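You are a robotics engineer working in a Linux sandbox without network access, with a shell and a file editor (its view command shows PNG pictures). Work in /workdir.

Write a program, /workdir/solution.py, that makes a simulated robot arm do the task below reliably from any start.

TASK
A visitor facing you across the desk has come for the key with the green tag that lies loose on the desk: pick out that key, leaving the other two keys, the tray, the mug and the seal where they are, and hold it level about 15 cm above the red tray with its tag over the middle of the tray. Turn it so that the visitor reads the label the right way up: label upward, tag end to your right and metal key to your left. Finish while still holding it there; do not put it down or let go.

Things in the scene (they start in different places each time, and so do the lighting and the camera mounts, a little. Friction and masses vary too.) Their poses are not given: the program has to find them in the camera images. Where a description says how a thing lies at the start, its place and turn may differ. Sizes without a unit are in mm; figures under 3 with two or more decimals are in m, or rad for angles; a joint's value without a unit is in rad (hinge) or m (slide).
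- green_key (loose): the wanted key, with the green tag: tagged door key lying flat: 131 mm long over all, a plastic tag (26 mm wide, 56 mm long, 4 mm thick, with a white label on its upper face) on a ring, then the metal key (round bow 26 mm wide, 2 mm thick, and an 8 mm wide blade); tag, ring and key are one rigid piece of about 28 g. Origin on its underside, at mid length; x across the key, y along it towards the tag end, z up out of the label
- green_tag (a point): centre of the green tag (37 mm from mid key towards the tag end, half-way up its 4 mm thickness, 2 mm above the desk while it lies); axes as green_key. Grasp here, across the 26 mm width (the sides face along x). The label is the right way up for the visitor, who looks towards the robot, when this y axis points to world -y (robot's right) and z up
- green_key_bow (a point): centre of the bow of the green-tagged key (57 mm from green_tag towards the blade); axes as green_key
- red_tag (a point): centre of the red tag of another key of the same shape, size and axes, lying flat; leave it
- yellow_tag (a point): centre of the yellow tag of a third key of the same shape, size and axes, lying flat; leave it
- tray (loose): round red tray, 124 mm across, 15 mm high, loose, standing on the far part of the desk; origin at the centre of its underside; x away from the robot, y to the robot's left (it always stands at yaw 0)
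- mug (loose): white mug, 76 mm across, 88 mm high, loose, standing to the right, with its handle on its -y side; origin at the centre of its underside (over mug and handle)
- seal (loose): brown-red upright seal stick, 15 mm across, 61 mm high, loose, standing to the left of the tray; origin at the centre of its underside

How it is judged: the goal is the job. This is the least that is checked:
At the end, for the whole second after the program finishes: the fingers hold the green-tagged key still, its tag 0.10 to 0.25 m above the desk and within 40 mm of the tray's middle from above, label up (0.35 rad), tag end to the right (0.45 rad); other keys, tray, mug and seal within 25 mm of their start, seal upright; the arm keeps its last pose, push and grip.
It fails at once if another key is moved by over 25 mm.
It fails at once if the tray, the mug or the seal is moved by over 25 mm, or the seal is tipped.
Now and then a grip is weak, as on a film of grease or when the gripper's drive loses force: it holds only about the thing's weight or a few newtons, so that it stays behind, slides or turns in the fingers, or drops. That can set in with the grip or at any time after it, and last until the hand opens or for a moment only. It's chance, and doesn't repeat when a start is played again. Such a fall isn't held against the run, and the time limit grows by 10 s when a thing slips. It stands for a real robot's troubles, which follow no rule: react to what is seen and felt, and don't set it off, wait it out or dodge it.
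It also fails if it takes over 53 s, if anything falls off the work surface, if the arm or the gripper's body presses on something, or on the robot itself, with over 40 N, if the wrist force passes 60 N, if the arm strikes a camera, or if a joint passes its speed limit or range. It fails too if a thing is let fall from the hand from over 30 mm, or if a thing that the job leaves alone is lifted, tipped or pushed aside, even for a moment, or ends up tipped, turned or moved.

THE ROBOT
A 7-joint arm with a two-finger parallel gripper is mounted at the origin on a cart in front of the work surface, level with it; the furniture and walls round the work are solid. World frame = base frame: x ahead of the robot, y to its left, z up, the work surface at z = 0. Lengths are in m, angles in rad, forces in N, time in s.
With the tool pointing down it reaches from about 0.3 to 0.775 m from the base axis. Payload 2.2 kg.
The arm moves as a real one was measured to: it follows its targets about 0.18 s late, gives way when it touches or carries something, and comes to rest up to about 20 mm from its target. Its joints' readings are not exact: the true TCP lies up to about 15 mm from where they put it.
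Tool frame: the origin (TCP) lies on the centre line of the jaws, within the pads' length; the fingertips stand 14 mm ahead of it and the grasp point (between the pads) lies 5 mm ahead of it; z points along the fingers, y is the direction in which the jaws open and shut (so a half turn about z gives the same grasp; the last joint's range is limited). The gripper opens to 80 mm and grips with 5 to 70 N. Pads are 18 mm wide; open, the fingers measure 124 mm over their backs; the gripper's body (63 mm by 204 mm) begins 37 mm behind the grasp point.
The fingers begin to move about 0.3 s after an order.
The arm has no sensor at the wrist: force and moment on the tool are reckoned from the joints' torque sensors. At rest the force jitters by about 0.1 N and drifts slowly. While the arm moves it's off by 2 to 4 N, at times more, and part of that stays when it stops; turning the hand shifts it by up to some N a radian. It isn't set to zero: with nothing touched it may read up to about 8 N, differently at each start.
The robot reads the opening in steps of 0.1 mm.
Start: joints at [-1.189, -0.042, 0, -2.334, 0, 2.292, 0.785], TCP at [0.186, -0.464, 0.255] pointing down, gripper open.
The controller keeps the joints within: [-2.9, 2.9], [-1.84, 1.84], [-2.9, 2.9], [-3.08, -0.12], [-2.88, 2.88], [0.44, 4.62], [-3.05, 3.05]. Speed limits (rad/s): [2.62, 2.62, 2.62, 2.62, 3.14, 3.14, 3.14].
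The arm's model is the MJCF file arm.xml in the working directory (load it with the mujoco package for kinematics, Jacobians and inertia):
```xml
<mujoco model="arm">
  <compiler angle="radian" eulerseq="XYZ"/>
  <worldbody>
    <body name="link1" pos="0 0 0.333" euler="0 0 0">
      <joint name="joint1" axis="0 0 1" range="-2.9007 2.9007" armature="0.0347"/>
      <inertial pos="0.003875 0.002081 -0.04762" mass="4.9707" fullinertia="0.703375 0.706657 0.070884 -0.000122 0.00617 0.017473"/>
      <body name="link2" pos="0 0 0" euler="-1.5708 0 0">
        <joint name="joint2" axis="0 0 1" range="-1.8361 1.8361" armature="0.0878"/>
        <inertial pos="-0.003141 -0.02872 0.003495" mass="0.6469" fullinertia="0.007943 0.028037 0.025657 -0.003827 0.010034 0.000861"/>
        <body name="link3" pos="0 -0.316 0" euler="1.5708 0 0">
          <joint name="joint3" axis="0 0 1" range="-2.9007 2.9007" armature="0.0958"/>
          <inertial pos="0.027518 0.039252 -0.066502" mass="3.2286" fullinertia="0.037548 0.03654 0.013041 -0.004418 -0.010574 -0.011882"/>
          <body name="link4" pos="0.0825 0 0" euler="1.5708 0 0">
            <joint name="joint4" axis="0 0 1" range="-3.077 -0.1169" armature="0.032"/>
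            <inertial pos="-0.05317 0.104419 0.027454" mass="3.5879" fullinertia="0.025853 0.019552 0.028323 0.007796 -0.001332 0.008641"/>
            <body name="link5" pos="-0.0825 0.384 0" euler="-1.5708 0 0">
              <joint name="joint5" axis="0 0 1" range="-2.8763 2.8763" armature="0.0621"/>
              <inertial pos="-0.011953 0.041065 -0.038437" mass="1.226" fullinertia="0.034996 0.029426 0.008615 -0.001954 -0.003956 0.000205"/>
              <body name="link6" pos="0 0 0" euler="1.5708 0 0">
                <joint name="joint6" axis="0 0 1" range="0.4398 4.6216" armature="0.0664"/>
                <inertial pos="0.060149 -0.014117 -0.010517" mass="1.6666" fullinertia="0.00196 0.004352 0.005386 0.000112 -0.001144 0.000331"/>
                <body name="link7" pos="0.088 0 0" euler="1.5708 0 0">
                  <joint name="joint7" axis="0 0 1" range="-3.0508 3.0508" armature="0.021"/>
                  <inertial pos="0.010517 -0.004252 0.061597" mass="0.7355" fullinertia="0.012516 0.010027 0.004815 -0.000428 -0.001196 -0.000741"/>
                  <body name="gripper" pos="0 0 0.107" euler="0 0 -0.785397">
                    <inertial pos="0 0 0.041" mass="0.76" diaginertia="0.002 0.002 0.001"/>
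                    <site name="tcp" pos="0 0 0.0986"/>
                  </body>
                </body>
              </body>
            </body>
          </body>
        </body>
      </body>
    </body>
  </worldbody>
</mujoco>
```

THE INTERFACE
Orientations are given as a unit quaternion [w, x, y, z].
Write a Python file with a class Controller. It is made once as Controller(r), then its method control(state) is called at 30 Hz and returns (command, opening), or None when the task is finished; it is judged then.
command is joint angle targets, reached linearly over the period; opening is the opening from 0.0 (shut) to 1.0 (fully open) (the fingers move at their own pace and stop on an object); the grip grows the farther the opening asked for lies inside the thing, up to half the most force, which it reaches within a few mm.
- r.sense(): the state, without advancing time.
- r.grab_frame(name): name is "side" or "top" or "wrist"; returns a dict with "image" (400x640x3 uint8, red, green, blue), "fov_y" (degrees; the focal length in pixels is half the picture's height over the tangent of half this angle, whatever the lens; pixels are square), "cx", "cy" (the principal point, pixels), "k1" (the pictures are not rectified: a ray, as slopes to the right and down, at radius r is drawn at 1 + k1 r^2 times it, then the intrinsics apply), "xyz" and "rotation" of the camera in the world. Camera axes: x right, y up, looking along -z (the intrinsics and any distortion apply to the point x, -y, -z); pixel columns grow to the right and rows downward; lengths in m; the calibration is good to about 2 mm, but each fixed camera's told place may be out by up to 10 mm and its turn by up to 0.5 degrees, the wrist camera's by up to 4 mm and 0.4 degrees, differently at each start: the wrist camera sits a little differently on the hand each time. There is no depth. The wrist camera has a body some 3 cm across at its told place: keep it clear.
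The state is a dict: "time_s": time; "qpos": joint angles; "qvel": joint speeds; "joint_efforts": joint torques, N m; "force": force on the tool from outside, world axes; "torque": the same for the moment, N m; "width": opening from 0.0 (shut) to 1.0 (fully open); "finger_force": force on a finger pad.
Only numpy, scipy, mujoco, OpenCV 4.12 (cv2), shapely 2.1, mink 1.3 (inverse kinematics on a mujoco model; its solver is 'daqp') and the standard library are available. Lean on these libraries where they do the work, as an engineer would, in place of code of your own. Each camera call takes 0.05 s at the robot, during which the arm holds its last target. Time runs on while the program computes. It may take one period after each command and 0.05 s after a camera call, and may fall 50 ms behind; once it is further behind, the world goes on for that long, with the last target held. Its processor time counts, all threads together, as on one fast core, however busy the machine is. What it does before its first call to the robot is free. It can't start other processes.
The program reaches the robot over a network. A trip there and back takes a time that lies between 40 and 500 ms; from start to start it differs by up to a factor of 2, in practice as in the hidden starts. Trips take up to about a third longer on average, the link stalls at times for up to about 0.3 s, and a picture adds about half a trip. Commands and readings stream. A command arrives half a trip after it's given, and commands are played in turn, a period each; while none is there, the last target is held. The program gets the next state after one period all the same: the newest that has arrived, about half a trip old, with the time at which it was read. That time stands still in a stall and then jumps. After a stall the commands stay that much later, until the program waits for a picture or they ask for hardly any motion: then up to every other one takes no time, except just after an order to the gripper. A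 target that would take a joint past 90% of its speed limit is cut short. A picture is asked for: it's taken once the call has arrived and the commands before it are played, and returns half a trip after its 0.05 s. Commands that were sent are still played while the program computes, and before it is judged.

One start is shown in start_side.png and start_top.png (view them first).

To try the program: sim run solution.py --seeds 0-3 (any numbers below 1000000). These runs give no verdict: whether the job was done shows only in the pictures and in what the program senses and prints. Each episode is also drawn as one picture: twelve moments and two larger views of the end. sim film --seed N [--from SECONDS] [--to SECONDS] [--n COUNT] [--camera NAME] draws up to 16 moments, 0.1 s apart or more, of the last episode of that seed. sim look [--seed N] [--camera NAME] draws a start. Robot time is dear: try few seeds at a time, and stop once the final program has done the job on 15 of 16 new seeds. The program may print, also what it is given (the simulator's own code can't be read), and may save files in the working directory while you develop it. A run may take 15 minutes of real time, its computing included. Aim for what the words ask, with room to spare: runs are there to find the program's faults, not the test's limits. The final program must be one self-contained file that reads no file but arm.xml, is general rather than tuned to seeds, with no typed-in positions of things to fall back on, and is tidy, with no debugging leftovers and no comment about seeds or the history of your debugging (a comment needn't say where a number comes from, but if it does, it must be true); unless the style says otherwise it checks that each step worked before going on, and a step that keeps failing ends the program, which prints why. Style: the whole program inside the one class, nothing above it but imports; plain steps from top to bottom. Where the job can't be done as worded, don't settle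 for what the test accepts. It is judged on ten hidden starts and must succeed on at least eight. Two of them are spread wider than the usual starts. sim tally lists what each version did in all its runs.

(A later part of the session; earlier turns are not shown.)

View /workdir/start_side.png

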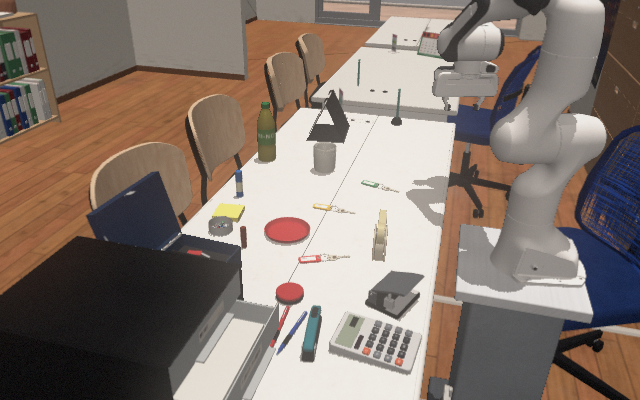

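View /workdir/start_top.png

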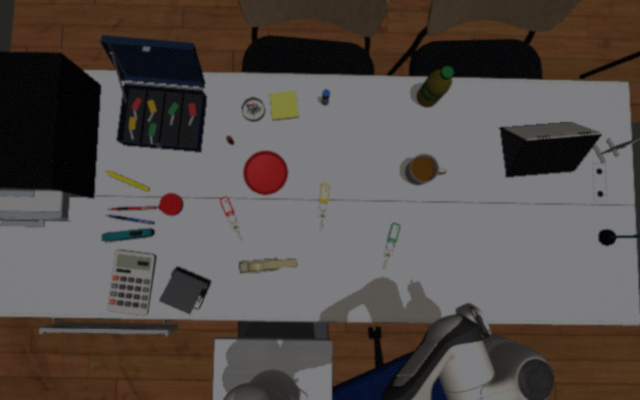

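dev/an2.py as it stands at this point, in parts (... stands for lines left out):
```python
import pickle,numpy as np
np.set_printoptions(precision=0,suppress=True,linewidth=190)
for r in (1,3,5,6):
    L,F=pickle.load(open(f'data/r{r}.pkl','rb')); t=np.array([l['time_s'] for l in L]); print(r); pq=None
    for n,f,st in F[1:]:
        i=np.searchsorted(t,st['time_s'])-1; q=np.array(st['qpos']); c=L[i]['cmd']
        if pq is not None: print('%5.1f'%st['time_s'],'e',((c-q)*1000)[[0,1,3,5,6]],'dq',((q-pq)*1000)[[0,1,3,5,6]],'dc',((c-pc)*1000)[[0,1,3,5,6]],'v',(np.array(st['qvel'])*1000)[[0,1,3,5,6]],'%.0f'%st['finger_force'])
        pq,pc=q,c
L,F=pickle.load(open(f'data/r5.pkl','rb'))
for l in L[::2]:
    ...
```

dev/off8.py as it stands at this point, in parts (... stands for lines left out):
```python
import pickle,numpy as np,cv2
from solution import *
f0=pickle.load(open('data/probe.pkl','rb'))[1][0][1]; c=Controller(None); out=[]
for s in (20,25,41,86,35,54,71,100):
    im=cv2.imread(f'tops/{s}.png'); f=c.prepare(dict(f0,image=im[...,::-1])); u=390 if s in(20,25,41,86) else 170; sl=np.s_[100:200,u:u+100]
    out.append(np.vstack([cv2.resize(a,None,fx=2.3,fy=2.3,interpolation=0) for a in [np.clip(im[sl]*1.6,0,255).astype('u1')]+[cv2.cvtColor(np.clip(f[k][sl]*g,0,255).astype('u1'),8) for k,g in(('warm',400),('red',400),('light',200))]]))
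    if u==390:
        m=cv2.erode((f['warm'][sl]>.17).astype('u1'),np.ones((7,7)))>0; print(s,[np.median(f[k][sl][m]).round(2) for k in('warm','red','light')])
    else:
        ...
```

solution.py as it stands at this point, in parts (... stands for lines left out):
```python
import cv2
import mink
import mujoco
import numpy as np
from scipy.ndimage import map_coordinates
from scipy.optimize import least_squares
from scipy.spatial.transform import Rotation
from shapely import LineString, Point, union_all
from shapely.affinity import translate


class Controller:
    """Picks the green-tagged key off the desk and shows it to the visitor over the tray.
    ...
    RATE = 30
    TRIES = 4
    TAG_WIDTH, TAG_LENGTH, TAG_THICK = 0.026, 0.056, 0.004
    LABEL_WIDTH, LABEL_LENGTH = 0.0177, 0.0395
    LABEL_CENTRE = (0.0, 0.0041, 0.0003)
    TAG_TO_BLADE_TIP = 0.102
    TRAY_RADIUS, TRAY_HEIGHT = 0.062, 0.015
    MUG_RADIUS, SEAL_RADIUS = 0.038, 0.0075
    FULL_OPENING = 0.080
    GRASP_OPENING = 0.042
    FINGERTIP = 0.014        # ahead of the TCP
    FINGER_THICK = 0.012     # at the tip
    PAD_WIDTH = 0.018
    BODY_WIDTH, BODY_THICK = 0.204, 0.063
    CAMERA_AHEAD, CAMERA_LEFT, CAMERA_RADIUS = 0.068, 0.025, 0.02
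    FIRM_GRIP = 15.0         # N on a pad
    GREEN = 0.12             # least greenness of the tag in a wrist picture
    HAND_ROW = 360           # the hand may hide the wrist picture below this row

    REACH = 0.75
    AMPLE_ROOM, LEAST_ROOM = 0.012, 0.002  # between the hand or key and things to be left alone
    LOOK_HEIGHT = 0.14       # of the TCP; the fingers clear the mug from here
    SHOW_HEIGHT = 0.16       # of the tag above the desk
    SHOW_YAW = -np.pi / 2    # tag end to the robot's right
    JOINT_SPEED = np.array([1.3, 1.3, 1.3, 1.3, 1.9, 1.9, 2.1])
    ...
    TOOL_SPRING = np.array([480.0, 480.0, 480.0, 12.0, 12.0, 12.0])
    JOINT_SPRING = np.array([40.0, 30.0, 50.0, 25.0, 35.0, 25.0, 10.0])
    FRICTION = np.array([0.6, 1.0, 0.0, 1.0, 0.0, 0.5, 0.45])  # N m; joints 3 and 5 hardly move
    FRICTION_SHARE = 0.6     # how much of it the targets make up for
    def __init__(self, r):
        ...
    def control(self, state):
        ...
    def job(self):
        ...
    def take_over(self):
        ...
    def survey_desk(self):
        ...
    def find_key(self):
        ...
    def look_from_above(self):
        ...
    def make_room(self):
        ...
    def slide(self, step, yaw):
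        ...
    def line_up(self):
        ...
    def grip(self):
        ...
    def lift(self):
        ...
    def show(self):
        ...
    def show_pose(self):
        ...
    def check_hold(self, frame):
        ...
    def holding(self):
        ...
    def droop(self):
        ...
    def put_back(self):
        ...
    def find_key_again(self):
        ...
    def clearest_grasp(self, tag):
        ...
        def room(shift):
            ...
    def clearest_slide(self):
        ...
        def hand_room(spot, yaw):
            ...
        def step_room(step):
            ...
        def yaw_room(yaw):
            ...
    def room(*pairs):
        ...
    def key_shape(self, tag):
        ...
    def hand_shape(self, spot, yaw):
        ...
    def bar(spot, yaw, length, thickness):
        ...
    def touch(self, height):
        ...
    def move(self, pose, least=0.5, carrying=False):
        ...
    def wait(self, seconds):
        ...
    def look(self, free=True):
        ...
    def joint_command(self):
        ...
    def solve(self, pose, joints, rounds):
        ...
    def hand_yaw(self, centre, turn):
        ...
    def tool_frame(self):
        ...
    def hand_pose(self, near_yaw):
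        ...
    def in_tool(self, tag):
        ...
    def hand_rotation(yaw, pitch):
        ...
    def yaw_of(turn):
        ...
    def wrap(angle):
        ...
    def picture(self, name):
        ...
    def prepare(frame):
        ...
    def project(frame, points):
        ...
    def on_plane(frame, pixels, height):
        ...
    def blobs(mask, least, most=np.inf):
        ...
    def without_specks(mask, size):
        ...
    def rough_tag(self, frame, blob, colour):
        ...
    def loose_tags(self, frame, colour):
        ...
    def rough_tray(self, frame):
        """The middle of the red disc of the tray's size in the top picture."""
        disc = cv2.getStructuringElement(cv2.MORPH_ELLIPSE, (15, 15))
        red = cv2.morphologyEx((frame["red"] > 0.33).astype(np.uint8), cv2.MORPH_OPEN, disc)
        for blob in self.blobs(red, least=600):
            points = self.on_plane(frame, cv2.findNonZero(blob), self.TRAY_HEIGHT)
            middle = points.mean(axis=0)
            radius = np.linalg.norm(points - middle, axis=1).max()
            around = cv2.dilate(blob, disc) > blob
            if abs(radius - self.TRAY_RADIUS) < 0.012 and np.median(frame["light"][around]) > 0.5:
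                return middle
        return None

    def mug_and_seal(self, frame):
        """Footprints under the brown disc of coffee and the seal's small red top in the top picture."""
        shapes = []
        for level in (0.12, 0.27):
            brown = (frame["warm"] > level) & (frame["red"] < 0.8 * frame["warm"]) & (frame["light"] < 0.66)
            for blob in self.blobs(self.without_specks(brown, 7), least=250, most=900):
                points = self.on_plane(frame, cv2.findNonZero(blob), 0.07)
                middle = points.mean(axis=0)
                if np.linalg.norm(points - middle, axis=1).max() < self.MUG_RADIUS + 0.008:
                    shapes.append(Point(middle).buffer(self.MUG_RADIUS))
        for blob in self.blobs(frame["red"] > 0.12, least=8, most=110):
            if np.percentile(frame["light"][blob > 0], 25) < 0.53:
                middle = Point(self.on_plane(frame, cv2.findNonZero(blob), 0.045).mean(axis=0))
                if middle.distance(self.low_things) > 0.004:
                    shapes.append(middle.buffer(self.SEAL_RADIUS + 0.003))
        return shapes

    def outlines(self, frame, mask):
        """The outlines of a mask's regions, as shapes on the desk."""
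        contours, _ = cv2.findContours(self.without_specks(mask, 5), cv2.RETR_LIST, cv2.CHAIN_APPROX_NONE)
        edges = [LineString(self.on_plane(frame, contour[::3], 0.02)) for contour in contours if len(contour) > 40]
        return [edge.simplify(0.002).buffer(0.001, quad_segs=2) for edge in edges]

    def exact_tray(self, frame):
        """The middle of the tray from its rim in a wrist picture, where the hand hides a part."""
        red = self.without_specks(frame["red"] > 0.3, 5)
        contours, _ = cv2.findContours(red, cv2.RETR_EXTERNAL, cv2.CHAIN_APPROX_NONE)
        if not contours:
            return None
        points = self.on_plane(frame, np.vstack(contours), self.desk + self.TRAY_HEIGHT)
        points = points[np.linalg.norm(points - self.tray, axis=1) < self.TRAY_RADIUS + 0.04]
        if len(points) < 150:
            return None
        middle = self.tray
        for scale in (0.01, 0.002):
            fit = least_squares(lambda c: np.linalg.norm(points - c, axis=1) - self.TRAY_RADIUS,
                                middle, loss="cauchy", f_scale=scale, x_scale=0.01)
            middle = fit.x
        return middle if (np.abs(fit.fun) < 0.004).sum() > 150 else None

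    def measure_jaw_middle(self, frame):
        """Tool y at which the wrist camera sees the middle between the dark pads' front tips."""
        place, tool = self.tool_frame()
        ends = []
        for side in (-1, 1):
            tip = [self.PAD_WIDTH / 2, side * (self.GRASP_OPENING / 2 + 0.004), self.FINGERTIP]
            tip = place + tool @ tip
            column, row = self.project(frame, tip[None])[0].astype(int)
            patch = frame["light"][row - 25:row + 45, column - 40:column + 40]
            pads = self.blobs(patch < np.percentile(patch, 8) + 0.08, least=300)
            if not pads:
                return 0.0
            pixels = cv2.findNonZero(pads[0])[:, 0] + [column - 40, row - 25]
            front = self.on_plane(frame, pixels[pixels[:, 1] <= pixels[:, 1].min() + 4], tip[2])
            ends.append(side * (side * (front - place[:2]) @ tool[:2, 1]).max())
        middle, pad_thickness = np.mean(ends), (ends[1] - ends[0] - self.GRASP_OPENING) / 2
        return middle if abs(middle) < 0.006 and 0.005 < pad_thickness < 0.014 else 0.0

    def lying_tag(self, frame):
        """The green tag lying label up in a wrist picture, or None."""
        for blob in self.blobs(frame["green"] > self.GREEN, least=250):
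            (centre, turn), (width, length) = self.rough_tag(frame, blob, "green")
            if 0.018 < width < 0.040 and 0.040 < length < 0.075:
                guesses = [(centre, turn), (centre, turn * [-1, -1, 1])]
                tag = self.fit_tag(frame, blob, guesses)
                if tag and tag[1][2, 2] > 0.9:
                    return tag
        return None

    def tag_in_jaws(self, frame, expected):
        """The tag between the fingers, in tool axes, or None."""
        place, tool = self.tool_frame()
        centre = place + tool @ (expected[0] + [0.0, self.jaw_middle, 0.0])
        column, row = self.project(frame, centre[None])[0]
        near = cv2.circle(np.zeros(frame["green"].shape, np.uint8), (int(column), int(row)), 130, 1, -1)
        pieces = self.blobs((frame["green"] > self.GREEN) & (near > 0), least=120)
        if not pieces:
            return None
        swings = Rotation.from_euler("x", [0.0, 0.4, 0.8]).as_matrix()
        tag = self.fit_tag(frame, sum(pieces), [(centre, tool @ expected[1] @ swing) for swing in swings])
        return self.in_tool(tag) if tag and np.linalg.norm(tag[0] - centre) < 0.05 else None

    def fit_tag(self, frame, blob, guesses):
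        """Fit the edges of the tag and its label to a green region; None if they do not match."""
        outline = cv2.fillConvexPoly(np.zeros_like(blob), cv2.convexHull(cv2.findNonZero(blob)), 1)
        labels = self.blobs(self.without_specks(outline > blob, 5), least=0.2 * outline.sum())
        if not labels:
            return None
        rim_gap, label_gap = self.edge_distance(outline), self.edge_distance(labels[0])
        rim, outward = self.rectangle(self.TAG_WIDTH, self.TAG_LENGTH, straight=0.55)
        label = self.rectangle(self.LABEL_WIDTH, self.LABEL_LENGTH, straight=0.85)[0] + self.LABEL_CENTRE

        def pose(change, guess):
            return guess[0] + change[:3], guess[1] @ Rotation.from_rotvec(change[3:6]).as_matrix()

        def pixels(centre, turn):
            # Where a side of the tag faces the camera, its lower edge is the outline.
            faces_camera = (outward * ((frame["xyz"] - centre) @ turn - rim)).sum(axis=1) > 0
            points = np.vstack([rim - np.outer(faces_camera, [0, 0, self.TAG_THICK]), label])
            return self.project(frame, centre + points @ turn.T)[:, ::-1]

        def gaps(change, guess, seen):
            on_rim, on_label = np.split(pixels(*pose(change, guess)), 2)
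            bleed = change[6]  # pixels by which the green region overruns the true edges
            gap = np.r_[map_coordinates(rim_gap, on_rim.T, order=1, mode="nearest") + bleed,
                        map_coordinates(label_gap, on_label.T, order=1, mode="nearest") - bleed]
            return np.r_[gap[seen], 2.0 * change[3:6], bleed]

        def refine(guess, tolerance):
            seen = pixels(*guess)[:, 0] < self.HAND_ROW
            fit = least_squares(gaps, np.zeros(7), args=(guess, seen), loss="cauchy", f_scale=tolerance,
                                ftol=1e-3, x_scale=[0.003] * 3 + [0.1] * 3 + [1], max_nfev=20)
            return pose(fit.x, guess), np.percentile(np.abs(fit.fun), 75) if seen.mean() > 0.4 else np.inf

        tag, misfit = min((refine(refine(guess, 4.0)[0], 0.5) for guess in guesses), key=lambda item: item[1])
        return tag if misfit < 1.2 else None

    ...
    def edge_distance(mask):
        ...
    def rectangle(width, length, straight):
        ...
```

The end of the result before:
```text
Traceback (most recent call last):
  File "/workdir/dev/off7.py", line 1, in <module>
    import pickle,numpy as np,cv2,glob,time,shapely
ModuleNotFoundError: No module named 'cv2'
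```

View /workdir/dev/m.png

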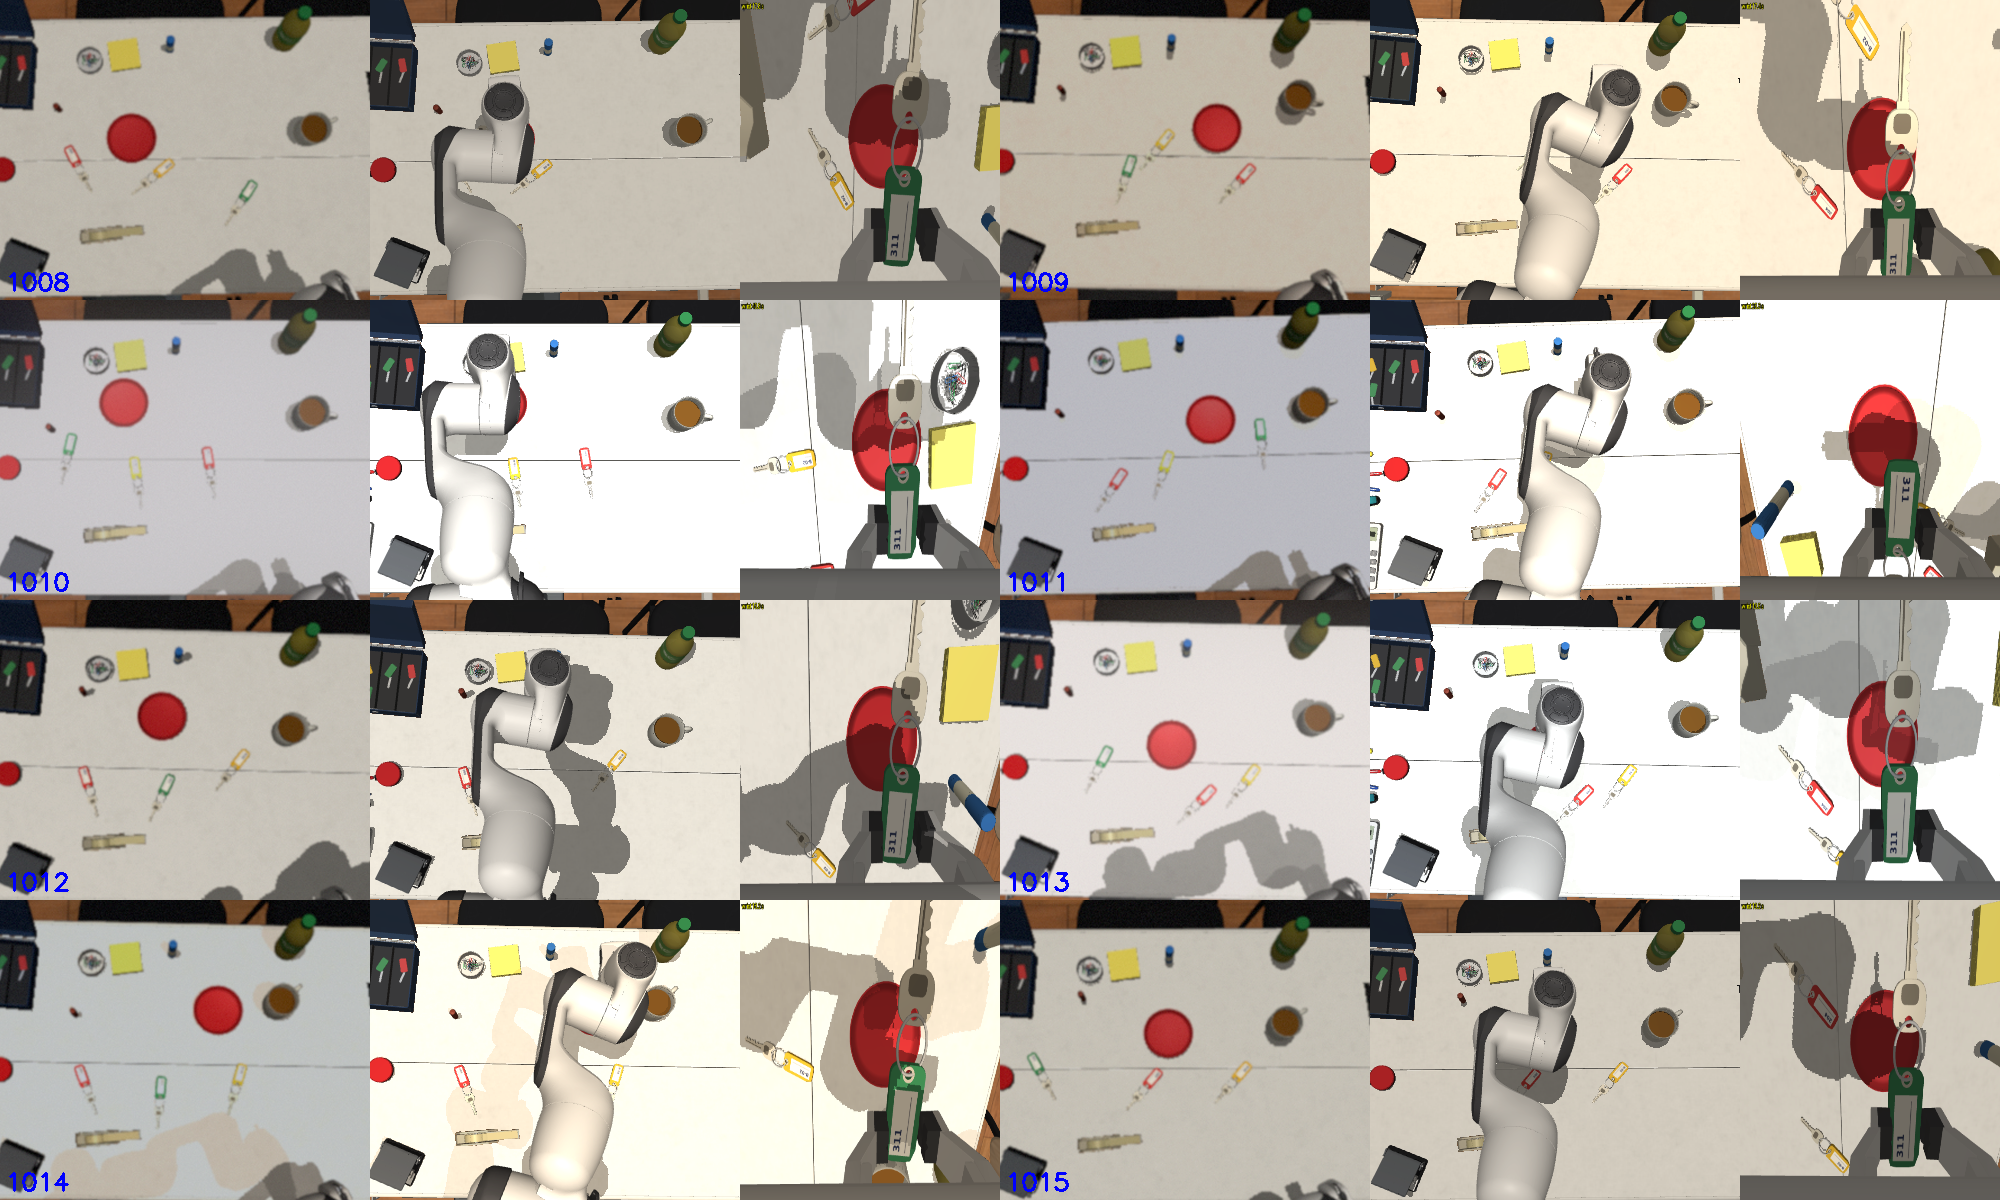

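```bash
cd /workdir/dev; PYTHONPATH=..:$PYTHONPATH python off7.py
```

View /workdir/dev/m.png

```text
tops/4.png [[0.63, -0.39], [0.57, 0.28]] shift -14 room 7.8 4.4 (array([0.025     , 0.04330127]), np.float64(2.4254553460227117)) 0.09
tops/10.png [[0.61, -0.41], [0.67, 0.17]] shift 10 room 10.7 28.8 (array([0.03, 0.  ]), np.float64(2.8320733691919817)) 0.08
tops/51.png [[0.55, -0.41], [0.69, 0.18]] shift -14 room 5.8 87.1 (array([0.0212132, 0.0212132]), np.float64(2.7124625964763474)) 0.08
tops/58.png [[0.62, -0.4], [0.65, 0.17]] shift -14 room 6.4 8.2 (array([1.8369702e-18, 3.0000000e-02]), np.float64(2.118779076382111)) 0.10
tops/64.png [[0.57, -0.4], [0.64, 0.11]] shift -14 room 7.3 23.6 (array([0.0212132, 0.0212132]), np.float64(3.177586090314899)) 0.09
tops/78.png [[0.59, -0.47], [0.68, 0.1]] shift 0 room 10.2 29.8 (array([-0.02897777, -0.00776457]), np.float64(3.0770391595354885)) 0.07
tops/80.png [[0.57, -0.41], [0.6, 0.16]] shift -14 room -35.6 192.9 (array([-0.03535534,  0.03535534]), np.float64(-0.36850415734396)) 0.08
tops/109.png [[0.54, -0.46], [0.62, 0.13]] shift 0 room -0.2 36.2 (array([-0.02897777, -0.00776457]), np.float64(1.8491593359655027)) 0.12
tops/110.png [[0.56, -0.41], [0.6, 0.28]] shift -14 room -32.9 39.4 (array([-0.01294095, -0.04829629]), np.float64(3.714412242653338)) 0.12
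tops/119.png [[0.54, -0.38], [0.58, 0.13]] shift -14 room -22.7 68.1 (array([ 0.06363961, -0.06363961]), np.float64(0.6482199359294727)) 0.14
tops/120.png [[0.61, -0.38], [0.63, 0.16]] shift 0 room 11.7 28.6 (array([0.015     , 0.02598076]), np.float64(2.870834248675638)) 0.09
tops/122.png [[0.58, -0.37], [0.65, 0.15]] shift 10 room 2.2 48.9 (array([ 0.00776457, -0.02897777]), np.float64(1.7018828263784664)) 0.12
tops/126.png [[0.59, -0.37], [0.63, 0.19]] shift 10 room -147.4 95.7 (array([0.04949747, 0.04949747]), np.float64(1.7157439692406682)) 0.10
tops/1009.png [[0.64, -0.41], [0.68, 0.15]] shift -14 room 0.5 9.5 (array([0.02598076, 0.015     ]), np.float64(2.764836394229503)) 0.10
0.08778046300000142
```

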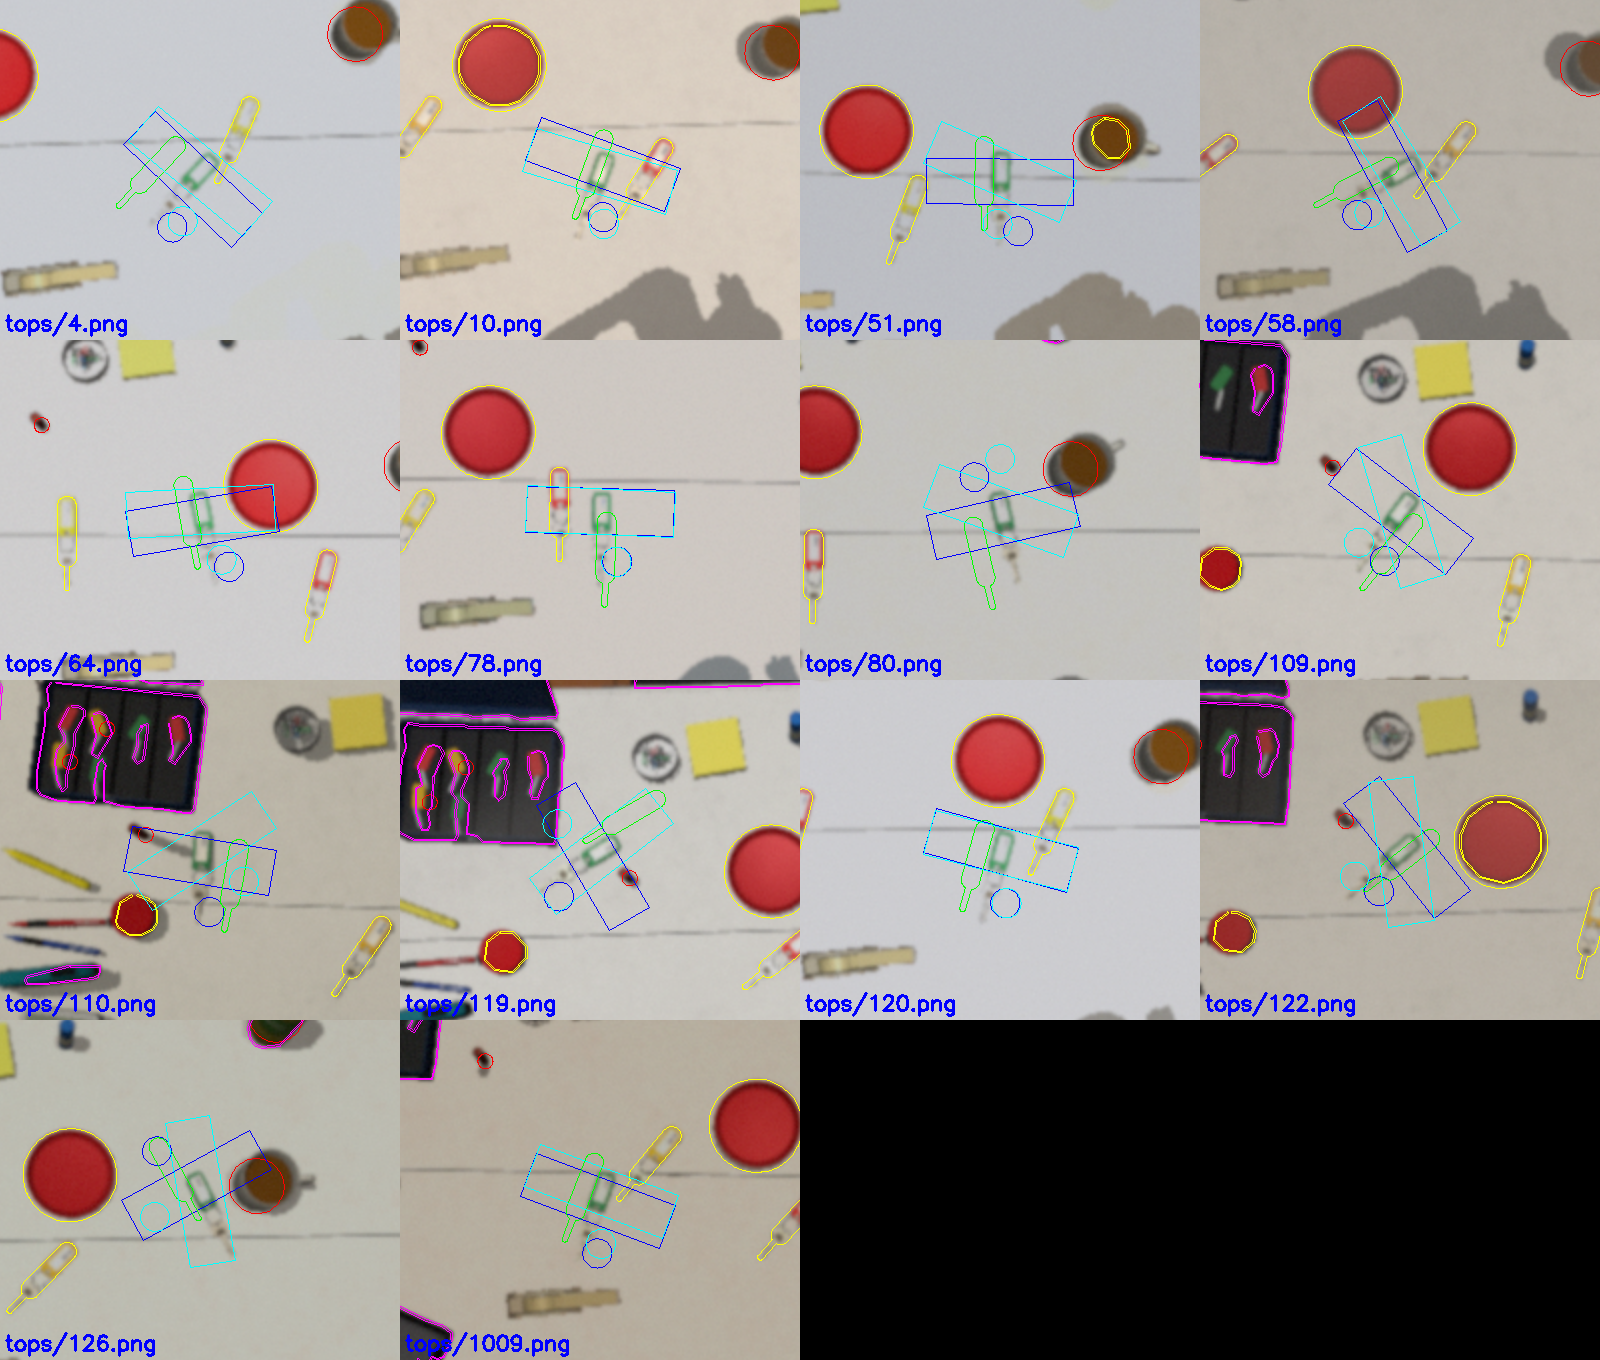

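```bash
cd /workdir; sim run solution.py --seeds 1009 | grep -v drawn; sim run solution.py --seeds 4 | grep -v drawn; sim tally | tail -1
```

```text
seed 1009: ran (24.63 s, 0.43 s of it while the program computed)
  peaks (forces smoothed over 0.04 s; joint_speed as a share of its limit): {'wrist_N': 6.45, 'joint_speed': 0.62}
  printed:
    Done: holding the green-tagged key over the tray.
1 run
seed 4: ran (26.42 s, 0.46 s of it while the program computed)
  peaks (forces smoothed over 0.04 s; joint_speed as a share of its limit): {'wrist_N': 5.91, 'joint_speed': 0.64}
  printed:
    Done: holding the green-tagged key over the tray.
1 run
version 12, solution.py as it stands: 2 runs, on seeds 4,1009; peak wrist force 6 N, highest fall 0 mm, largest shift of a thing to be left alone 0 mm
```

```bash
cd /workdir; sim run solution.py --seeds 2000-2007 | grep -v "drawn\|printed"; sim tally | tail -1
```

```text
seed 2000: ran (18.32 s, 0.44 s of it while the program computed)
  peaks (forces smoothed over 0.04 s; joint_speed as a share of its limit): {'wrist_N': 5.52, 'joint_speed': 0.65}
    Stopped: the wrist camera does not show the tray under the key.
seed 2001: ran (16.31 s, 0.42 s of it while the program computed)
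  peaks (forces smoothed over 0.04 s; joint_speed as a share of its limit): {'wrist_N': 5.69, 'joint_speed': 0.64}
    Done: holding the green-tagged key over the tray.
seed 2002: ran (18.72 s, 0.38 s of it while the program computed)
  peaks (forces smoothed over 0.04 s; joint_speed as a share of its limit): {'wrist_N': 16.53, 'joint_speed': 0.63}
    Done: holding the green-tagged key over the tray.
seed 2003: ran (17.33 s, 0.42 s of it while the program computed)
  peaks (forces smoothed over 0.04 s; joint_speed as a share of its limit): {'wrist_N': 6.17, 'joint_speed': 0.65}
    Done: holding the green-tagged key over the tray.
seed 2004: ran (16.67 s, 0.31 s of it while the program computed)
  peaks (forces smoothed over 0.04 s; joint_speed as a share of its limit): {'wrist_N': 6.48, 'joint_speed': 0.65}
    Done: holding the green-tagged key over the tray.
seed 2005: ran (17.19 s, 0.33 s of it while the program computed)
  peaks (forces smoothed over 0.04 s; joint_speed as a share of its limit): {'wrist_N': 6.47, 'joint_speed': 0.65}
    Done: holding the green-tagged key over the tray.
seed 2006: ran (27.25 s, 0.49 s of it while the program computed)
  peaks (forces smoothed over 0.04 s; joint_speed as a share of its limit): {'wrist_N': 7.73, 'joint_speed': 0.65}
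    At 11.8 s: the key is not in the fingers.
    Done: holding the green-tagged key over the tray.
seed 2007: ran (29.02 s, 0.52 s of it while the program computed)
  peaks (forces smoothed over 0.04 s; joint_speed as a share of its limit): {'wrist_N': 6.1, 'joint_speed': 0.66}
    Done: holding the green-tagged key over the tray.
8 run
version 12, solution.py as it stands: 10 runs, on seeds 4,1009,2000-2007; peak wrist force 16 N, highest fall 0 mm, largest shift of a thing to be left alone 0 mm
```

```bash
cd /workdir; cp pics/film_*_2000.png pics/check.png; sim look --seed 2000 --camera wrist
```

View /workdir/pics/check.png

```text
picture: /workdir/pics/look_166.png
```

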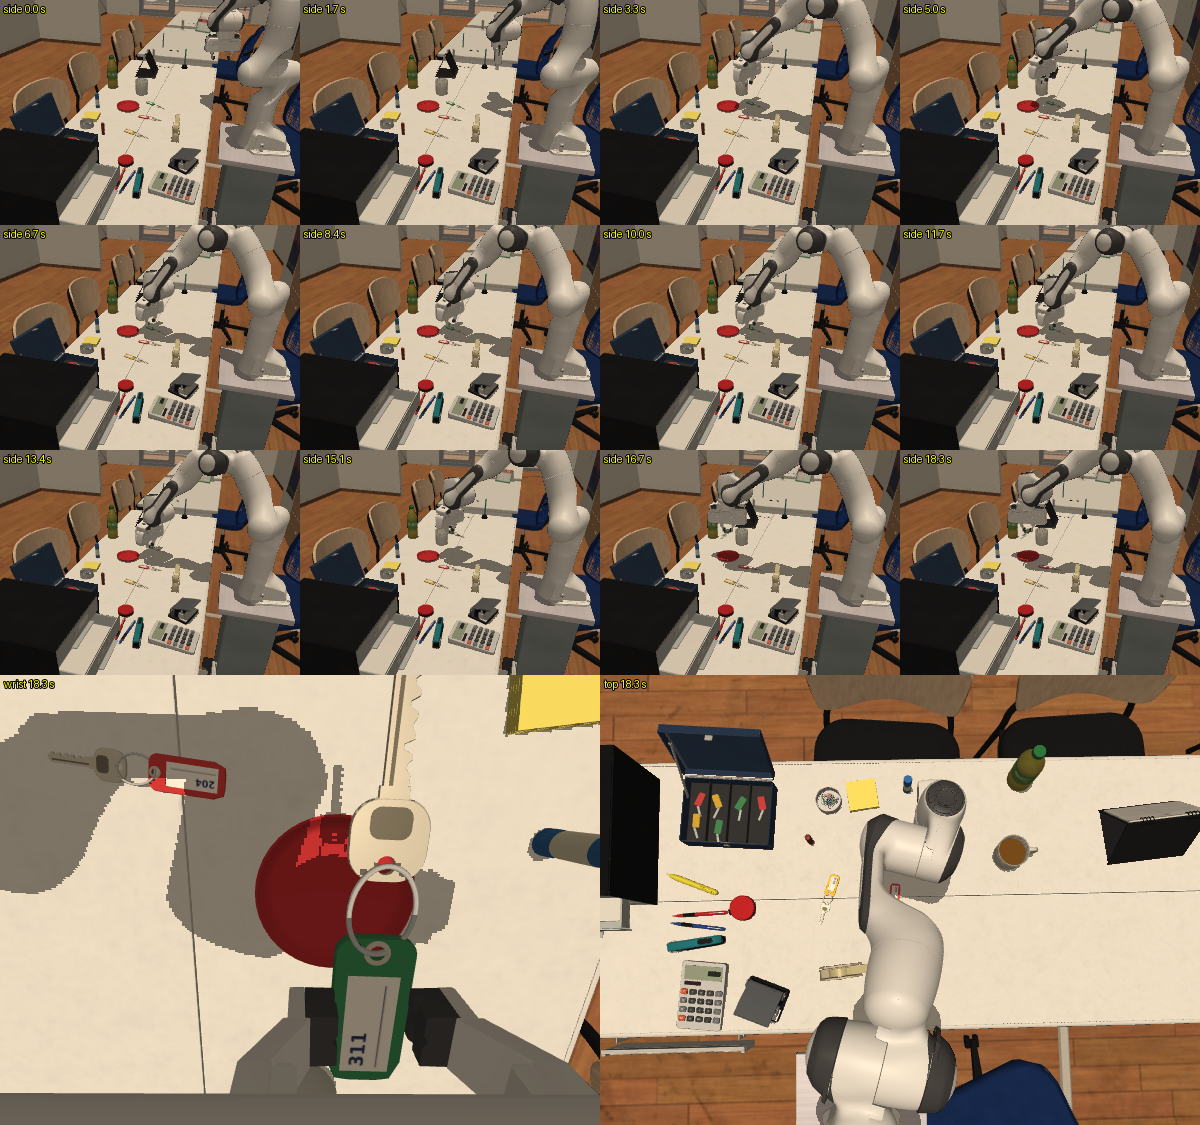

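```bash
cd /workdir; mkdir -p data; cat solution.py dev/devtail.py > dev.py; sim run dev.py --seeds 2000 | tail -7; mv data/r0.pkl dev/data/r22.pkl; rmdir data; mv dev.py dev/; cp solution.py dev/old.py; python - <<'E'
s=open('solution.py').read()
i=s.index("    def exact_tray"); j=s.index("    def measure_jaw_middle")
s=s[:i]+'''    def exact_tray(self, frame):
        """The middle of the tray from its rim in a wrist picture, where the key hides a part."""
        red = self.without_specks(frame["red"] > 0.3, 5)
        contours, _ = cv2.findContours(red, cv2.RETR_EXTERNAL, cv2.CHAIN_APPROX_NONE)
        if not contours:
            return None
        points = self.on_plane(frame, np.vstack(contours), self.desk + self.TRAY_HEIGHT)
        points = points[np.linalg.norm(points - self.tray, axis=1) < self.TRAY_RADIUS + 0.04]

        def off_rim(middle):
            return np.linalg.norm(points - middle, axis=1) - self.TRAY_RADIUS

        def support(middle):
            return (np.abs(off_rim(middle)) < 0.003).sum()

        offsets = np.mgrid[-0.036:0.037:0.003, -0.036:0.037:0.003].reshape(2, -1).T
        middle = max(self.tray + offsets, key=support)
        if support(middle) < 120:
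            return None
        return least_squares(off_rim, middle, loss="arctan", f_scale=0.002, x_scale=0.01).x

'''+s[j:]
open('solution.py','w').write(s)
E
cd dev; cat > off9.py <<'E'
import pickle,numpy as np,cv2,old,solution,time
np.set_printoptions(precision=1,suppress=True); ims=[]
for r in range(1,23):
    L,F=pickle.load(open(f'data/r{r}.pkl','rb')); n,f,st=F[-1]
    if st['finger_force']<10: continue
    o=[]
    for M in(old,solution):
        c=M.Controller(None); c.state=st; c.desk=c.tool_frame()[0][2]-.17; p=c.tool_frame()[0][:2]; F_=c.prepare(dict(f))
        for d in([0,0],[.02,.015],[-.02,-.015]):
            c.tray=p+d; t0=time.time(); t=c.exact_tray(F_); o.append(None if t is None else (t-p)*1000)
    print(r,*o,'%.3f'%(time.time()-t0))
    a=f['image'][...,::-1].copy(); an=np.linspace(0,6.3,60)
    if t is not None: cv2.polylines(a,[c.project(F_,np.c_[t[0]+.062*np.cos(an),t[1]+.062*np.sin(an),0*an+c.desk+.015]).round().astype('i4')],True,(0,255,255))
    ims.append(a[70:320,200:480])
cv2.imwrite('m.png',np.vstack([np.hstack(ims[i:i+5]) for i in range(0,20,5)]))
E
PYTHONPATH=..:$PYTHONPATH python off9.py
```

View /workdir/dev/m.png

```text
    16.7 look err [-1.8  4.1 -0.2  5.4  3.6] w 24.8 ff 35.0
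       jaws (array([-3. , -1.7, 12.5]), 'droop -0.018 roll 0.069 yaw 0.036')
       tray [ 654.5 -188.4] None
    Stopped: the wrist camera does not show the tray under the key.
    saved 0
seed 2000 drawn, picture: /workdir/pics/film_49_2000.png
1 run
1 [ -0.7 -10. ] [ -0.7 -10. ] [ -0.8 -10. ] [-0.1 -9.9] [-0.1 -9.9] [-0.1 -9.9] 0.016
2 [3.8 3.7] [3.9 3.7] [3.8 3.7] [3.5 4.1] [3.5 4.1] [3.5 4.1] 0.013
3 [2.9 4. ] [2.9 4. ] [2.9 4. ] [3.2 4.1] [3.2 4.1] [3.2 4.1] 0.015
4 [2.7 9.6] [2.7 9.6] [2.7 9.6] [3.1 9.7] [3.1 9.7] [3.1 9.7] 0.015
5 [-1.5  5.3] [-1.5  5.3] [-1.5  5.3] [-1.1  5.4] [-1.1  5.4] [-1.1  5.4] 0.015
6 [2.2 2. ] [2.2 2. ] [2.2 1.9] [2.2 2.1] [2.2 2.1] [2.2 2.1] 0.014
7 [-1.3 -1.1] [-1.3 -1.1] [-1.3 -1.1] [-0.8 -1. ] [-0.8 -1. ] [-0.8 -1. ] 0.014
8 [ 1.7 -2.6] [ 1.7 -2.6] [ 1.7 -2.6] [ 2.1 -2.7] [ 2.1 -2.7] [ 2.1 -2.7] 0.014
9 [  5.6 -16.7] [  5.6 -16.7] [  5.6 -16.7] [  6.  -16.9] [  6.  -16.9] [  6.  -16.9] 0.015
10 [2.1 3.4] [2.1 3.4] [2.1 3.4] [2.4 3.6] [2.4 3.6] [2.4 3.6] 0.014
11 [-3.  -2.2] [-3.  -2.2] [-3.  -2.2] [-2.6 -2.2] [-2.6 -2.2] [-2.6 -2.2] 0.014
12 [ 1.5 -2.2] [ 1.5 -2.2] [ 1.5 -2.2] [ 1.8 -2.1] [ 1.8 -2.1] [ 1.8 -2.1] 0.014
13 [1.  1.7] [1.  1.7] [1.  1.7] [1.3 1.7] [1.3 1.7] [1.3 1.7] 0.014
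14 [ 0.7 -0.8] [ 0.7 -0.8] [ 0.7 -0.8] [ 1.1 -0.6] [ 1.1 -0.6] [ 1.1 -0.6] 0.015
15 [-0.7 -7.6] [-0.7 -7.6] [-0.7 -7.6] [-0.1 -7.4] [-0.1 -7.4] [-0.1 -7.4] 0.014
16 [-2.4 -6.7] [-2.4 -6.7] [-2.4 -6.7] [-1.5 -6.6] [-1.5 -6.6] [-1.5 -6.6] 0.013
17 [ 5.8 -1.2] [ 5.8 -1.2] [ 5.8 -1.2] [ 5.5 -0.7] [ 5.5 -0.7] [ 5.5 -0.7] 0.013
20 [-4.6  4.5] [-4.5  4.6] [-42.   6.] [-4.   4.7] [-4.   4.7] [-4.   4.7] 0.016
21 [-2.1 -6.7] [-2.1 -6.7] [-2.1 -6.7] [-1.8 -6.7] [-1.8 -6.7] [-1.8 -6.7] 0.013
22 None None None [19.2  3.3] [19.2  3.3] None 0.012
```

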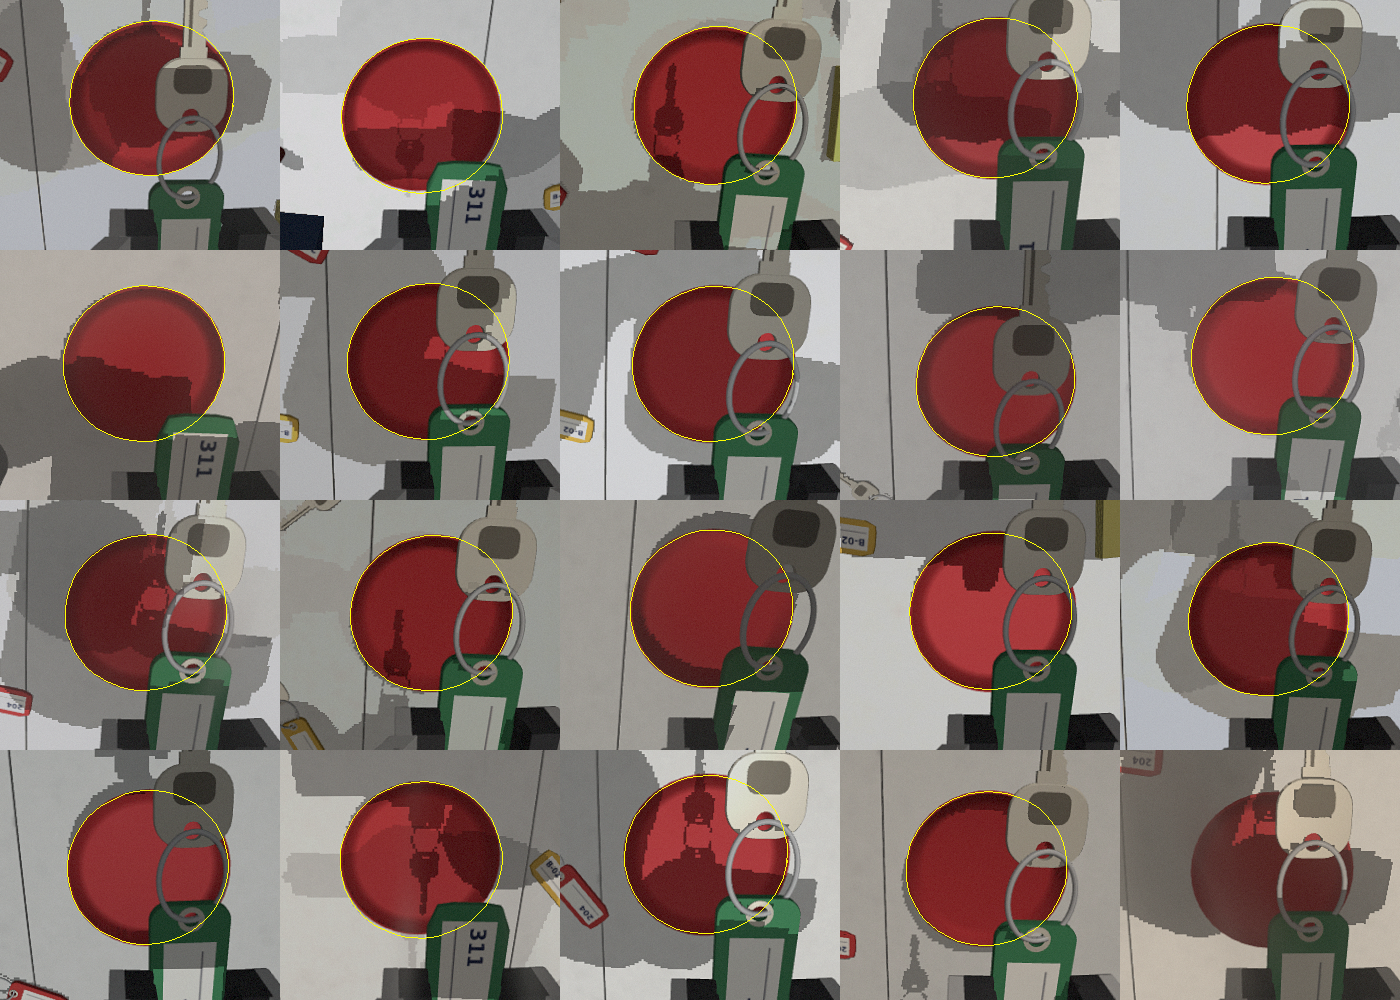

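```bash
cd /workdir; python - <<'E'
s=open('solution.py').read()
def rep(a,b):
    global s
    assert s.count(a)==1,a
    s=s.replace(a,b)
def between(a,b,new):
    global s
    i=s.index(a); j=s.index(b,i); s=s[:i]+new+s[j:]
between("    def exact_tray","    def measure_jaw_middle",'''    def exact_tray(self, frame):
        """The middle of the tray from its rim in a wrist picture, where the key hides a part."""
        middles = self.tray + np.mgrid[-0.036:0.037:0.003, -0.036:0.037:0.003].reshape(2, -1).T
        best, most = None, 170
        for level in self.RED_LEVELS:
            red = self.without_specks(frame["red"] > level, 5)
            contours, _ = cv2.findContours(red, cv2.RETR_EXTERNAL, cv2.CHAIN_APPROX_NONE)
            if not contours:
                continue
            points = self.on_plane(frame, np.vstack(contours), self.desk + self.TRAY_HEIGHT)
            points = points[np.linalg.norm(points - self.tray, axis=1) < self.TRAY_RADIUS + 0.04]
            votes = (np.abs(cdist(middles, points) - self.TRAY_RADIUS) < 0.003).sum(axis=1)
            if votes.max() > most:
                best, most = (middles[votes.argmax()], points), votes.max()
        if not best:
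            return None
        middle, points = best
        return least_squares(lambda at: np.linalg.norm(points - at, axis=1) - self.TRAY_RADIUS,
                             middle, loss="arctan", f_scale=0.002, x_scale=0.01).x

''')
rep("from scipy.spatial.transform","from scipy.spatial.distance import cdist\nfrom scipy.spatial.transform")
rep("    GREEN = 0.12             # least greenness of the tag in a wrist picture\n","    # Colour thresholds to try in turn; glare washes the colours out.\n    GREEN_LEVELS = (0.12, 0.07, 0.04)\n    RED_LEVELS = (0.33, 0.2, 0.1)\n")
between("    def lying_tag","    def fit_tag",'''    def lying_tag(self, frame):
        """The green tag lying label up in a wrist picture, or None."""
        for level in self.GREEN_LEVELS:
            for blob in self.blobs(frame["green"] > level, least=250):
                (centre, turn), (width, length) = self.rough_tag(frame, blob, "green")
                if 0.018 < width < 0.040 and 0.040 < length < 0.075:
                    tag = self.fit_tag(frame, blob, [(centre, turn), (centre, turn * [-1, -1, 1])])
                    if tag and tag[1][2, 2] > 0.9:
                        return tag
        return None

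    def tag_in_jaws(self, frame, expected):
        """The tag between the fingers, in tool axes, or None."""
        place, tool = self.tool_frame()
        centre = place + tool @ (expected[0] + [0.0, self.jaw_middle, 0.0])
        column, row = self.project(frame, centre[None])[0]
        near = cv2.circle(np.zeros(frame["green"].shape, np.uint8), (int(column), int(row)), 130, 1, -1)
        swings = Rotation.from_euler("x", [0.0, 0.4, 0.8]).as_matrix()
        guesses = [(centre, tool @ expected[1] @ swing) for swing in swings]
        for level in self.GREEN_LEVELS:
            pieces = self.blobs((frame["green"] > level) & (near > 0), least=120)
            tag = pieces and self.fit_tag(frame, sum(pieces), guesses)
            if tag and np.linalg.norm(tag[0] - centre) < 0.05:
                return self.in_tool(tag)
        return None

''')
between("        red = cv2.morphologyEx((frame[\"red\"] > 0.33)","    def mug_and_seal",'''        for level in self.RED_LEVELS:
            red = cv2.morphologyEx((frame["red"] > level).astype(np.uint8), cv2.MORPH_OPEN, disc)
            for blob in self.blobs(red, least=1000):
                points = self.on_plane(frame, cv2.findNonZero(blob), self.TRAY_HEIGHT)
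                middle = points.mean(axis=0)
                radius = np.linalg.norm(points - middle, axis=1).max()
                around = cv2.dilate(blob, disc) > blob
                if abs(radius - self.TRAY_RADIUS) < 0.012 and np.median(frame["light"][around]) > 0.5:
                    return middle
        return None

''')
open('solution.py','w').write(s)
E
cd dev; export PYTHONPATH=..:$PYTHONPATH; python off9.py | cut -c1-110 | tail -4; cat > off10.py <<'E'
import pickle,numpy as np,cv2,old,solution,glob
np.set_printoptions(precision=1,suppress=True)
yy,xx=np.mgrid[:400,:640]
def haze(im,a,u,v): 
    w=a*np.exp(-((xx-u)**2+(yy-v)**2)/2/160**2)[...,None]; d=np.percentile(im.reshape(-1,3),85,axis=0); return (im*(1-w)+d*w).astype('u1')
for a in(0,.35,.55):
  for M in(old,solution):
    n=bad=far=0
    for r in range(7,23):
        L,F=pickle.load(open(f'data/r{r}.pkl','rb')); c=M.Controller(None); c.jaw_middle=0; ref=solution.Controller(None); ref.jaw_middle=0; held=None
        for nm,f,st in F[1:]:
            if st['width']<.2 or nm!='wrist': continue
            c.state=ref.state=st; g=c.prepare(dict(f,image=haze(f['image'],a,300,260))); f=c.prepare(dict(f))
            if st['finger_force']<1: t0=ref.lying_tag(f); t0=t0 and ref.in_tool(t0); t=c.lying_tag(g); t=t and c.in_tool(t)
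            else: t0=ref.tag_in_jaws(f,held); t=c.tag_in_jaws(g,held)
            held=t0 or held; n+=1; bad+=not t
            if t and t0: far+=np.linalg.norm((t[0]-t0[0])[:2])>.004 or np.abs(t[1]-t0[1]).max()>.2
    print(a,M.__name__,n,'missed',bad,'off',far)
f0=pickle.load(open('data/probe.pkl','rb'))[1][0][1]; c=solution.Controller(None); o=old.Controller(None)
for a in(0,.35):
    m=k=0
    for fn in glob.glob('tops/*'):
        im=cv2.imread(fn)[...,::-1]; f=c.prepare(dict(f0,image=im)); g=c.prepare(dict(f0,image=haze(im,a,320,180))); t=c.rough_tray(g); G=c.loose_tags(g,'green')
        m+=t is None or np.abs(t-o.rough_tray(f)).max()>.004; k+=not G or np.abs(G[0][0]-c.loose_tags(f,'green')[0][0]).max()>.006
    print('top',a,m,k)
E
python off10.py
```

View /workdir/dev/m.png

```text
17 [ 5.8 -1.2] [ 5.8 -1.2] [ 5.8 -1.2] [ 6.  -1.8] [ 6.  -1.8] [ 6.  -1.8] 0.006
20 [-4.6  4.5] [-4.5  4.6] [-42.   6.] [-4.   4.6] [-4.4  4.7] [-4.4  4.7] 0.010
21 [-2.1 -6.7] [-2.1 -6.7] [-2.1 -6.7] [-2.  -6.8] [-2.4 -6.8] [-2.4 -6.8] 0.008
22 None None None [ 1.5 -7.3] [ 1.5 -7.3] [ 1.5 -7.3] 0.009
0 old 104 missed 2 off 0
0 solution 104 missed 0 off 0
0.35 old 104 missed 14 off 0
0.35 solution 104 missed 0 off 0
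0.55 old 104 missed 50 off 6
0.55 solution 104 missed 1 off 6
top 0 0 0
top 0.35 3 47
```

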